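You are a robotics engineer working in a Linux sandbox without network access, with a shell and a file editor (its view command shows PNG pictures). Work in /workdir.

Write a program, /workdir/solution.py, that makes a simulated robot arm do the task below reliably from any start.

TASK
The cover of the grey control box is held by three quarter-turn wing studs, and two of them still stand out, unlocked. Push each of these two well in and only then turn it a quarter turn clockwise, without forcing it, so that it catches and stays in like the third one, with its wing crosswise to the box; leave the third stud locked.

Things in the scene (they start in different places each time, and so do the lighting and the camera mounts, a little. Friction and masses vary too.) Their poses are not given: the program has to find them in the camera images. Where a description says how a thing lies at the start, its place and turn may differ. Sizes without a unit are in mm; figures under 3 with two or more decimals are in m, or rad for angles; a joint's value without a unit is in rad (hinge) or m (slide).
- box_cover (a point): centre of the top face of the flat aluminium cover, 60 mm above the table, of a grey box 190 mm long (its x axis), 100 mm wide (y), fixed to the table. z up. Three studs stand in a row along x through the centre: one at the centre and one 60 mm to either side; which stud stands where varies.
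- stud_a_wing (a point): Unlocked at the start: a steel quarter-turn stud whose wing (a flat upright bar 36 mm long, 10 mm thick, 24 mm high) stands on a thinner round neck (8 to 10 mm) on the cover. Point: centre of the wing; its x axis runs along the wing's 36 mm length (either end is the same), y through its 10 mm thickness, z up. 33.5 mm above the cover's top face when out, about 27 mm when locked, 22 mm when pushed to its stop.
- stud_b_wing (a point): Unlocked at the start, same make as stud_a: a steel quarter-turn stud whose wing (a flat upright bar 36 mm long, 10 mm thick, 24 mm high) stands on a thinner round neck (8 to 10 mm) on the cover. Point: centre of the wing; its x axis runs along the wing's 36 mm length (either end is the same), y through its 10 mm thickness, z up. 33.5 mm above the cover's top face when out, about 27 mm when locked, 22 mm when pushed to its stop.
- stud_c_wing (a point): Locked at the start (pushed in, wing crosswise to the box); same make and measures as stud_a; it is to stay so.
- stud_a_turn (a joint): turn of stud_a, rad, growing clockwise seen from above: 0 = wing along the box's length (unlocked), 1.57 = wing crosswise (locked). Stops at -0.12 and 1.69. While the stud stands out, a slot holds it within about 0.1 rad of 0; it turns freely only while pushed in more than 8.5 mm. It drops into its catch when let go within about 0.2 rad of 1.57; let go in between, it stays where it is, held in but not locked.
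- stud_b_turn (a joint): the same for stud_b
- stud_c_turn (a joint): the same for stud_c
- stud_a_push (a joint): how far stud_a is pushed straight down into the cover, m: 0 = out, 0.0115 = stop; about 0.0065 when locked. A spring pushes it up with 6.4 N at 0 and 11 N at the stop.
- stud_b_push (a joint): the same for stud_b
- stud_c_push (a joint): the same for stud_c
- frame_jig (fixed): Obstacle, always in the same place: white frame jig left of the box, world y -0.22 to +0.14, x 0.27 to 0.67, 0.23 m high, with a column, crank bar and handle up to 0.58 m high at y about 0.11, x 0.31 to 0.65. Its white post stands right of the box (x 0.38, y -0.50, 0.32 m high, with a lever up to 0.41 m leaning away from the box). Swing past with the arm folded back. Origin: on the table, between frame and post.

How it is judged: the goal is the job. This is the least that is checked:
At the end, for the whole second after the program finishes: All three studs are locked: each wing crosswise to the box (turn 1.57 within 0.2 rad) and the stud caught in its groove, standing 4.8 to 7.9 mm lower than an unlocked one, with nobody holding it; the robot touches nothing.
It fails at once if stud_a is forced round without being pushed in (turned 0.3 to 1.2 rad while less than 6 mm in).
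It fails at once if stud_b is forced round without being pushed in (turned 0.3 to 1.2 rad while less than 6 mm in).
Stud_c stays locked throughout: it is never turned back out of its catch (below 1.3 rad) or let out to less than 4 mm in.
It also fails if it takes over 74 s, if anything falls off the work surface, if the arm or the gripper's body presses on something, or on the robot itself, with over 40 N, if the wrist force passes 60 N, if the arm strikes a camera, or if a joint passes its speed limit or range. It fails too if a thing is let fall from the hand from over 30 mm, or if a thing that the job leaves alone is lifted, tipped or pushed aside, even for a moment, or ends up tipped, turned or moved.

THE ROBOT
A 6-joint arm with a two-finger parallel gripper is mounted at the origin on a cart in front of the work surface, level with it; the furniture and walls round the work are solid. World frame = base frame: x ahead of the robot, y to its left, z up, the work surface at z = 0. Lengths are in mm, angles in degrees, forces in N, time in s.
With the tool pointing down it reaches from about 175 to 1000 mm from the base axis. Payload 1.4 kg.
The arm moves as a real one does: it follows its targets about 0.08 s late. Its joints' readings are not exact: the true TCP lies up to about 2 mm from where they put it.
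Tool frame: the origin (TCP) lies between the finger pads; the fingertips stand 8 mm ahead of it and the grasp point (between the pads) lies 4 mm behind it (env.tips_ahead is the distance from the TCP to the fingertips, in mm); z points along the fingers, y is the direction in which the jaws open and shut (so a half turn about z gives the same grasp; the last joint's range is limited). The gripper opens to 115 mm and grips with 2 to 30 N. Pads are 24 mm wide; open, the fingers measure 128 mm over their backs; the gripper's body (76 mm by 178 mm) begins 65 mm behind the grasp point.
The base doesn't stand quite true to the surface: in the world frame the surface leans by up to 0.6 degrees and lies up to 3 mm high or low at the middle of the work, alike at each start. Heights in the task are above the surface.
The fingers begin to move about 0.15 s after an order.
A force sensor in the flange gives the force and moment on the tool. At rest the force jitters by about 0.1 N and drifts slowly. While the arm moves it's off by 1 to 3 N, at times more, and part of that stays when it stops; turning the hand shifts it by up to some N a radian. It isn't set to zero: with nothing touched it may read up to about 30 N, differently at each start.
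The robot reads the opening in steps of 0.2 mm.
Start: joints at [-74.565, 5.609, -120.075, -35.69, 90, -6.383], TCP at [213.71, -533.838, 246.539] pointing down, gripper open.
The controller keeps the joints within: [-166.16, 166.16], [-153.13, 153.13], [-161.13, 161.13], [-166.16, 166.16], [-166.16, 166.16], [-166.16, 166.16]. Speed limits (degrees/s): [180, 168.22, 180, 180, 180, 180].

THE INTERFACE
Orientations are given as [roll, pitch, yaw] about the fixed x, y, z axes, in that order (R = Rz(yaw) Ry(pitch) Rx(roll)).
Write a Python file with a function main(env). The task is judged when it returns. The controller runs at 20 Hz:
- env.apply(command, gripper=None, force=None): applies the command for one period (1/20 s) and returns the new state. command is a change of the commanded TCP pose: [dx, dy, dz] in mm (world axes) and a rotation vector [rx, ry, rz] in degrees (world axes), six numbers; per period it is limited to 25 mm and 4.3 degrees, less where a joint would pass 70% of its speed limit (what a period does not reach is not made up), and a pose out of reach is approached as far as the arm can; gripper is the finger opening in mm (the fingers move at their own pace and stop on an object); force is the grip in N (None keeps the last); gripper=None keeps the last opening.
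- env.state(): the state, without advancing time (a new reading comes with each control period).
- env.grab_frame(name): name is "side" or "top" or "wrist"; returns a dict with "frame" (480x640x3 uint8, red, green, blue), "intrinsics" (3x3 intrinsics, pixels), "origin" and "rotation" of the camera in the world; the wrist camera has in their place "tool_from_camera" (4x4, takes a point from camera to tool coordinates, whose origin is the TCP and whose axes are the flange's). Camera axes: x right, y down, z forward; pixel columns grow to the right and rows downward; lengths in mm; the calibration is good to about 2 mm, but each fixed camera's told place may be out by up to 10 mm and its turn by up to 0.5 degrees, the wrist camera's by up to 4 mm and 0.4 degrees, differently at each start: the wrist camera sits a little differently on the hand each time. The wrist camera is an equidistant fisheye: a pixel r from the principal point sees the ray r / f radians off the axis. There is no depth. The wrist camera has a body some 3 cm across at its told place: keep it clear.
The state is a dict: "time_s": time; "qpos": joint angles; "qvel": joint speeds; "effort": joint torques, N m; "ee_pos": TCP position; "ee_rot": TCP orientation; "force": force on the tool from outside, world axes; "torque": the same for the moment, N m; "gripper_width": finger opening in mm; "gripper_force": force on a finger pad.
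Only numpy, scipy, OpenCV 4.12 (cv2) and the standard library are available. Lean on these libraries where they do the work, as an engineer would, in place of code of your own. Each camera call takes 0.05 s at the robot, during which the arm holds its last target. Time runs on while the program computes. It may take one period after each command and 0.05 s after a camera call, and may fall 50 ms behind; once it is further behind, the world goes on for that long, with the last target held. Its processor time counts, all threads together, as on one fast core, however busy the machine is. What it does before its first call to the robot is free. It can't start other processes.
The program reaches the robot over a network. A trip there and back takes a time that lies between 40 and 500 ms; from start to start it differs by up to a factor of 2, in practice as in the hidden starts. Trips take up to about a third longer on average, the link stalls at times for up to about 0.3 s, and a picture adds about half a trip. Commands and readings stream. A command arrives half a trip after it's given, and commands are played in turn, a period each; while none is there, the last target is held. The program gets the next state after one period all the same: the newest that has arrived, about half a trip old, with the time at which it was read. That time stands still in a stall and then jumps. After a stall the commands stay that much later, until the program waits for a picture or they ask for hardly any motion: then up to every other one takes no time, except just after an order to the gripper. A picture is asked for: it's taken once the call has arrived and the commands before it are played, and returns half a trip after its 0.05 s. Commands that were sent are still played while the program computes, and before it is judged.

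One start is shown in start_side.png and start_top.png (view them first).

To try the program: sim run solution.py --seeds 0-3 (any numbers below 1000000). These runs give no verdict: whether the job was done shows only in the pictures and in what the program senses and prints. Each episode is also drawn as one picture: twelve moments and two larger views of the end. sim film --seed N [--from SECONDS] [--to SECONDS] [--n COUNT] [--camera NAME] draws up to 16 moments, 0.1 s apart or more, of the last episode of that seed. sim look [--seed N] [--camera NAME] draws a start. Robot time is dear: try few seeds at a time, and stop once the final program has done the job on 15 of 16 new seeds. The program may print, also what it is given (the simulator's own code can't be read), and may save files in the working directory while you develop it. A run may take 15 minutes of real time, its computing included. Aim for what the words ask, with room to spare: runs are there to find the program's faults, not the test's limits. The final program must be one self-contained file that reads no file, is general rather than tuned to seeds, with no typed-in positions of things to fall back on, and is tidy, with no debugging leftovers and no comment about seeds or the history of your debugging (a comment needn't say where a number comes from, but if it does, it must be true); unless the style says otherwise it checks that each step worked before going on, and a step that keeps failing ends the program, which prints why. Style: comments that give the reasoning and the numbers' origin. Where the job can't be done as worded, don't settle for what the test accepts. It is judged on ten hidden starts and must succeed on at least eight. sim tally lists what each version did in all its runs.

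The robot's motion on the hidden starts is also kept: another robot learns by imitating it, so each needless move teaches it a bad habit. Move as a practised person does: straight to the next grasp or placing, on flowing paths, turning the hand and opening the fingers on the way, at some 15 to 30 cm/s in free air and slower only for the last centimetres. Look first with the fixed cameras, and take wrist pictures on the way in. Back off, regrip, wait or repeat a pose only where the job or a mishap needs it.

View /workdir/start_side.png

View /workdir/start_top.png

```bash
cd /workdir; ls -la; sim --help; nproc; python3 --version
```

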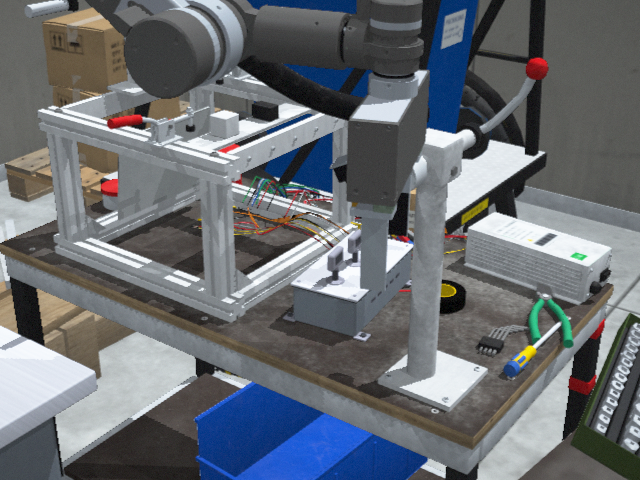

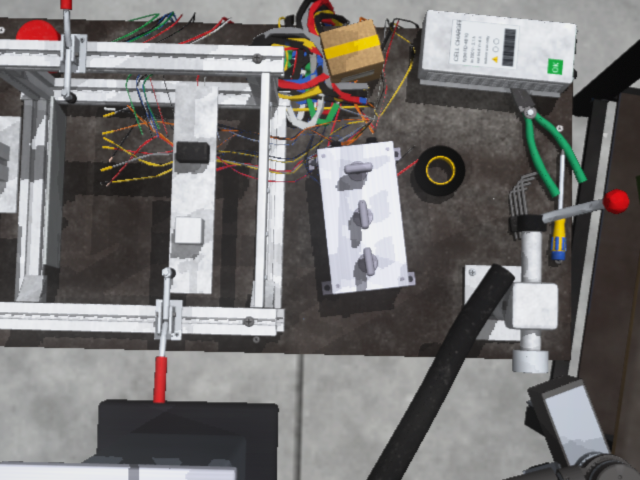

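```text
total 908
drwxr-xr-x  3 agent agent   4096 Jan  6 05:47 .
drwxr-xr-x 23 root  root    4096 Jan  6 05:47 ..
drwxr-xr-x  2 agent agent   4096 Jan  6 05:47 pics
-rw-r--r--  1 agent agent 542751 Jan  1  1970 start_side.png
-rw-r--r--  1 agent agent 371678 Jan  1  1970 start_top.png
usage: sim [-h] {run,look,film,tally} ...

positional arguments:
  {run,look,film,tally}

options:
  -h, --help            show this help message and exit
4
Python 3.13.15
```

```bash
cd /workdir; for c in run look film tally; do sim $c --help; done; ls pics; python3 -c "import cv2,scipy,numpy;print(cv2.__version__,scipy.__version__,numpy.__version__)"; python3 -c "import matplotlib" 
```

```bash
cd /workdir; for s in 1 2 3 4 5 6; do sim look --seed $s --camera top; done; sim look --seed 1 --camera wrist; ls pics
```

```text
usage: sim run [-h] [--seeds SEEDS] [--film] program

positional arguments:
  program

options:
  -h, --help     show this help message and exit
  --seeds SEEDS
  --film
usage: sim look [-h] [--seed SEED] [--camera CAMERA]

options:
  -h, --help       show this help message and exit
  --seed SEED
  --camera CAMERA
usage: sim film [-h] [--seed SEED] [--from START] [--to STOP] [--n N]
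                [--camera CAMERA]

options:
  -h, --help       show this help message and exit
  --seed SEED
  --from START
  --to STOP
  --n N
  --camera CAMERA
usage: sim tally [-h] [program]

positional arguments:
  program

options:
  -h, --help  show this help message and exit
4.12.0 1.16.1 2.3.5
Traceback (most recent call last):
  File "<string>", line 1, in <module>
    import matplotlib
ModuleNotFoundError: No module named 'matplotlib'
```

```text
picture: /workdir/pics/look_1.png
picture: /workdir/pics/look_2.png
picture: /workdir/pics/look_3.png
picture: /workdir/pics/look_4.png
picture: /workdir/pics/look_5.png
picture: /workdir/pics/look_6.png
picture: /workdir/pics/look_7.png
look_1.png
look_2.png
look_3.png
look_4.png
look_5.png
look_6.png
look_7.png
```

```bash
cd /workdir; python3 -c "
import cv2,numpy as np
im=[cv2.imread(f'pics/look_{i}.png') for i in range(1,8)]
print([i.shape for i in im])
cv2.imwrite('m.png',np.vstack([np.hstack(im[0:3]),np.hstack(im[3:6])]))"
```

View /workdir/m.png

View /workdir/pics/look_7.png

```text
[(480, 640, 3), (480, 640, 3), (480, 640, 3), (480, 640, 3), (480, 640, 3), (480, 640, 3), (480, 640, 3)]
```

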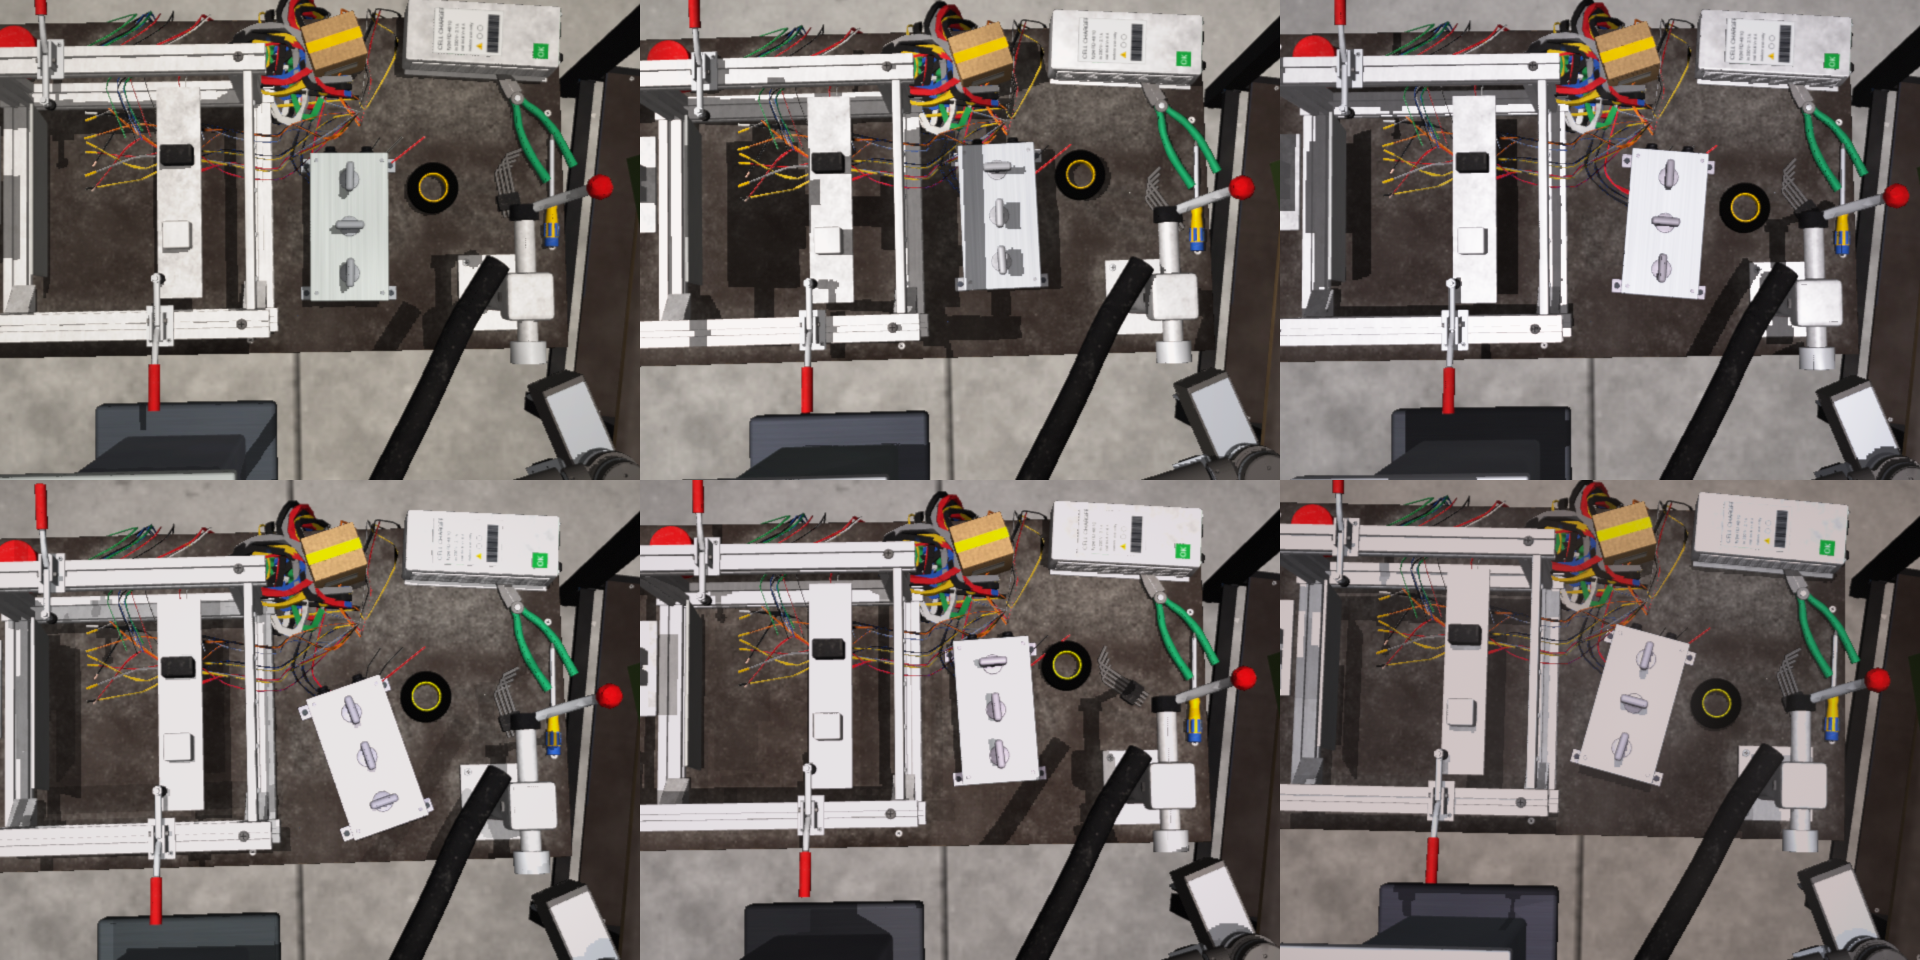

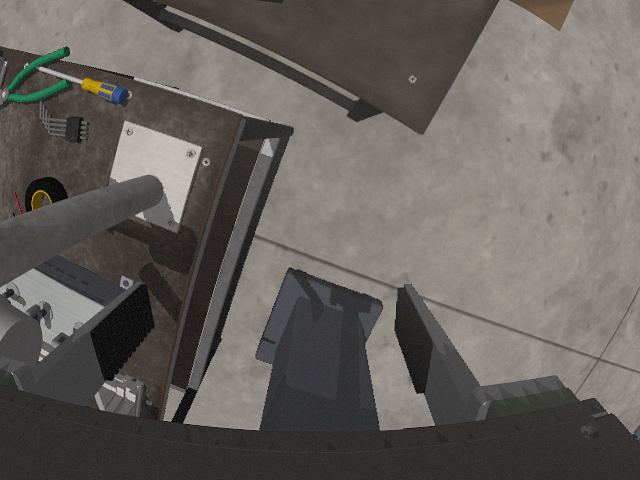

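```bash
cd /workdir; mkdir -p d; cat > probe.py <<'E'
import numpy as np, pickle, time
def main(env):
    np.set_printoptions(precision=3,suppress=True)
    s=env.state(); print(s, env.tips_ahead, [a for a in dir(env) if not a.startswith('_')])
    out={'s':s}
    for n in ('top','side','wrist'):
        f=env.grab_frame(n); out[n]=f
        print(n,{k:v for k,v in f.items() if k!='frame'}, env.state()['time_s'])
    for i in range(10):
        s=env.apply([0]*6); print(s['time_s'],s['force'])
    pickle.dump(out,open(f'd/p{time.time_ns()}.pkl','wb'))
E
sim run probe.py --seeds 1-2; ls d pics
```

```text
seed 1: ran (2.59 s)
  peaks (forces smoothed over 0.04 s; joint_speed as a share of its limit): {'wrist_N': 0.01, 'joint_speed': 0.0}
  printed:
    {'time_s': 0.0, 'qpos': array([ -74.565,    5.649, -120.158,  -35.662,   90.   ,   -6.383]), 'qvel': array([-0.024,  0.033, -0.158,  0.006,  0.196,  0.145]), 'effort': array([  0.204, -17.76 ,  14.079,  -2.291,   0.021,   0.019]), 'ee_pos': array([ 213.497, -533.077,  245.297]), 'ee_rot': array([-179.984,    0.143,  -68.182]), 'force': array([ 0.794, -5.833, -2.546]), 'torque': array([0.023, 0.007, 0.009]), 'gripper_force': 0.0, 'gripper_width': 115.141} 8.0 ['Unreachable', 'apply', 'grab_frame', 'state', 'tips_ahead']
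    top {'intrinsics': array([[1043.421,    0.   ,  334.764],
           [   0.   , 1043.421,  226.727],
           [   0.   ,    0.   ,    1.   ]]), 'origin': array([ 384.83 , -267.873, 1386.362]), 'rotation': array([-176.73 ,   -0.645,  -91.094])} 0.175
    side {'intrinsics': array([[935.537,   0.   , 340.181],
           [  0.   , 935.537, 235.348],
           [  0.   ,   0.   ,   1.   ]]), 'origin': array([-496.722, -956.281,  664.295]), 'rotation': array([-117.21 ,    0.292,  -56.727])} 0.4
    wrist {'intrinsics': array([[371.648,   0.   , 322.288],
           [  0.   , 371.648, 238.197],
           [  0.   ,   0.   ,   1.   ]]), 'tool_from_camera': array([[  -0.001,   -0.962,   -0.272,   72.114],
           [   1.   ,   -0.   ,   -0.001,   20.239],
           [   0.001,   -0.272,    0.962, -141.667],
           [   0.   ,    0.   ,    0.   ,    1.   ]])} 0.6583
    0.7083 [ 0.741 -5.784 -2.731]
    0.7417 [ 0.842 -6.066 -2.235]
    0.8167 [ 0.663 -5.619 -2.627]
    0.85 [ 0.73  -5.788 -2.278]
    0.9167 [ 0.873 -6.085 -2.467]
    0.9583 [ 0.753 -5.555 -2.499]
    1.0167 [ 0.917 -5.716 -2.416]
    1.05 [ 0.914 -5.979 -2.649]
    1.1083 [ 0.515 -5.545 -2.398]
    1.1417 [ 0.523 -5.943 -2.838]
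seed 2: ran (2.48 s)
  peaks (forces smoothed over 0.04 s; joint_speed as a share of its limit): {'wrist_N': 0.01, 'joint_speed': 0.0}
  printed:
    {'time_s': 0.0, 'qpos': array([ -74.565,    5.649, -120.158,  -35.662,   90.   ,   -6.382]), 'qvel': array([-0.045, -0.072,  0.092,  0.074,  0.115, -0.125]), 'effort': array([  0.199, -17.778,  14.068,  -2.294,   0.   ,  -0.015]), 'ee_pos': array([ 213.5  , -533.076,  245.298]), 'ee_rot': array([-179.984,    0.144,  -68.182]), 'force': array([-0.244, -2.045, -8.51 ]), 'torque': array([ 0.052, -0.126,  0.03 ]), 'gripper_force': 0.0, 'gripper_width': 115.141} 8.0 ['Unreachable', 'apply', 'grab_frame', 'state', 'tips_ahead']
    top {'intrinsics': array([[1043.421,    0.   ,  334.764],
           [   0.   , 1043.421,  226.727],
           [   0.   ,    0.   ,    1.   ]]), 'origin': array([ 374.808, -277.029, 1419.839]), 'rotation': array([-175.4  ,   -0.123,  -91.719])} 0.225
    side {'intrinsics': array([[935.537,   0.   , 340.181],
           [  0.   , 935.537, 235.348],
           [  0.   ,   0.   ,   1.   ]]), 'origin': array([-490.562, -958.905,  660.075]), 'rotation': array([-114.866,    0.943,  -55.567])} 0.4
    wrist {'intrinsics': array([[371.648,   0.   , 322.288],
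           [  0.   , 371.648, 238.197],
           [  0.   ,   0.   ,   1.   ]]), 'tool_from_camera': array([[  -0.001,   -0.962,   -0.272,   72.106],
           [   1.   ,   -0.   ,   -0.001,   20.243],
           [   0.001,   -0.272,    0.962, -141.676],
           [   0.   ,    0.   ,    0.   ,    1.   ]])} 0.575
    0.6167 [-0.389 -2.051 -8.559]
    0.675 [-0.32  -1.877 -8.643]
    0.725 [-0.518 -2.227 -8.743]
    0.7583 [-0.362 -2.154 -8.53 ]
    0.825 [ 0.097 -1.845 -8.536]
    0.875 [ 0.105 -1.987 -8.694]
    0.925 [-0.597 -1.93  -8.412]
    0.975 [-0.212 -1.929 -8.42 ]
    1.025 [-0.311 -1.927 -8.346]
    1.075 [-0.112 -2.322 -8.305]
seed 1 drawn, picture: /workdir/pics/film_2_1.png
seed 2 drawn, picture: /workdir/pics/film_2_2.png
2 run
d:
p1799214531034678264.pkl
p1799214531862738183.pkl

pics:
film_2_1.png
film_2_2.png
look_1.png
look_2.png
look_3.png
look_4.png
look_5.png
look_6.png
look_7.png
```

View /workdir/pics/film_2_1.png

```bash
cd /workdir; cat > u.py <<'E'
import numpy as np,cv2,pickle,glob
from scipy.spatial.transform import Rotation as Ro
def R(rpy): return Ro.from_euler('xyz',rpy,degrees=True).as_matrix()
def proj(f,P):
    c=(np.asarray(P,float)-f['origin'])@R(f['rotation']);K=f['intrinsics']
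    return c[...,:2]/c[...,2:]*K[0,0]+K[:2,2]
def back(f,uv,z):
    K=f['intrinsics'];d=R(f['rotation'])@np.r_[(np.array(uv)-K[:2,2])/K[0,0],1]
    return f['origin']+d*(z-f['origin'][2])/d[2]
def ortho(f,x0,x1,y0,y1,z,res):
    X,Y=np.meshgrid(np.arange(x1,x0,-res),np.arange(y1,y0,-res),indexing='ij')
    uv=proj(f,np.dstack([X,Y,X*0+z])).astype('f4')
    return cv2.remap(f['frame'],uv[...,0],uv[...,1],cv2.INTER_CUBIC)
E
python3 -c "
from u import *
o=[]
for p in sorted(glob.glob('d/p*.pkl')):
    d=pickle.load(open(p,'rb'));f=d['top']
    o.append(ortho(f,300,620,-480,-200,60,.4)[...,::-1])
    for uv,z in [((348,226),60),((530,295),320),((530,350),300),((528,212),300),((600,186),410),((275,320),230),((265,55),230)]: print(uv,back(f,uv,z))
cv2.imwrite('m.png',np.hstack(o))
"
```

View /workdir/m.png

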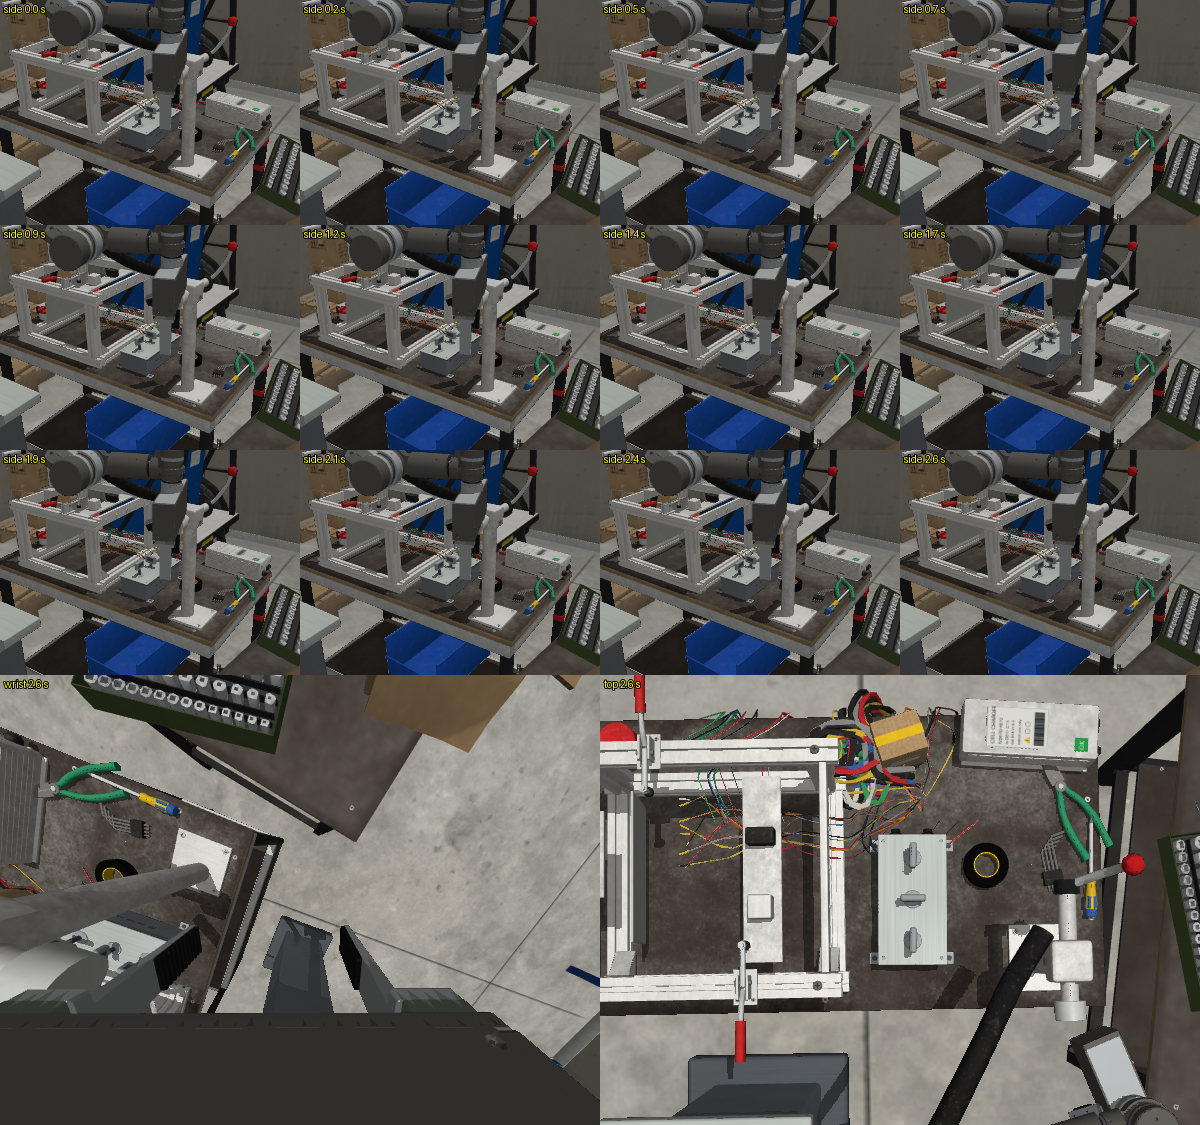

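```text
(348, 226) [ 484.51292676 -300.56774845   60.        ]
(530, 295) [ 385.00691607 -485.2579925   320.        ]
(530, 350) [ 326.67888266 -486.40843296  300.        ]
(528, 212) [ 474.49990261 -490.90836537  300.        ]
(600, 186) [ 488.04150431 -541.20498364  410.        ]
(275, 320) [ 366.21576477 -211.43038677  230.        ]
(265, 55) [ 672.44673365 -207.62147677  230.        ]
(348, 226) [ 460.92842456 -301.11927184   60.        ]
(530, 295) [ 371.95348232 -479.22263297  320.        ]
(530, 350) [ 314.75838072 -481.48920265  300.        ]
(528, 212) [ 458.34983719 -483.67134567  300.        ]
(600, 186) [ 474.20743608 -530.51695253  410.        ]
(275, 320) [ 348.75415723 -214.22011782  230.        ]
(265, 55) [ 644.65855052 -207.71275355  230.        ]
```

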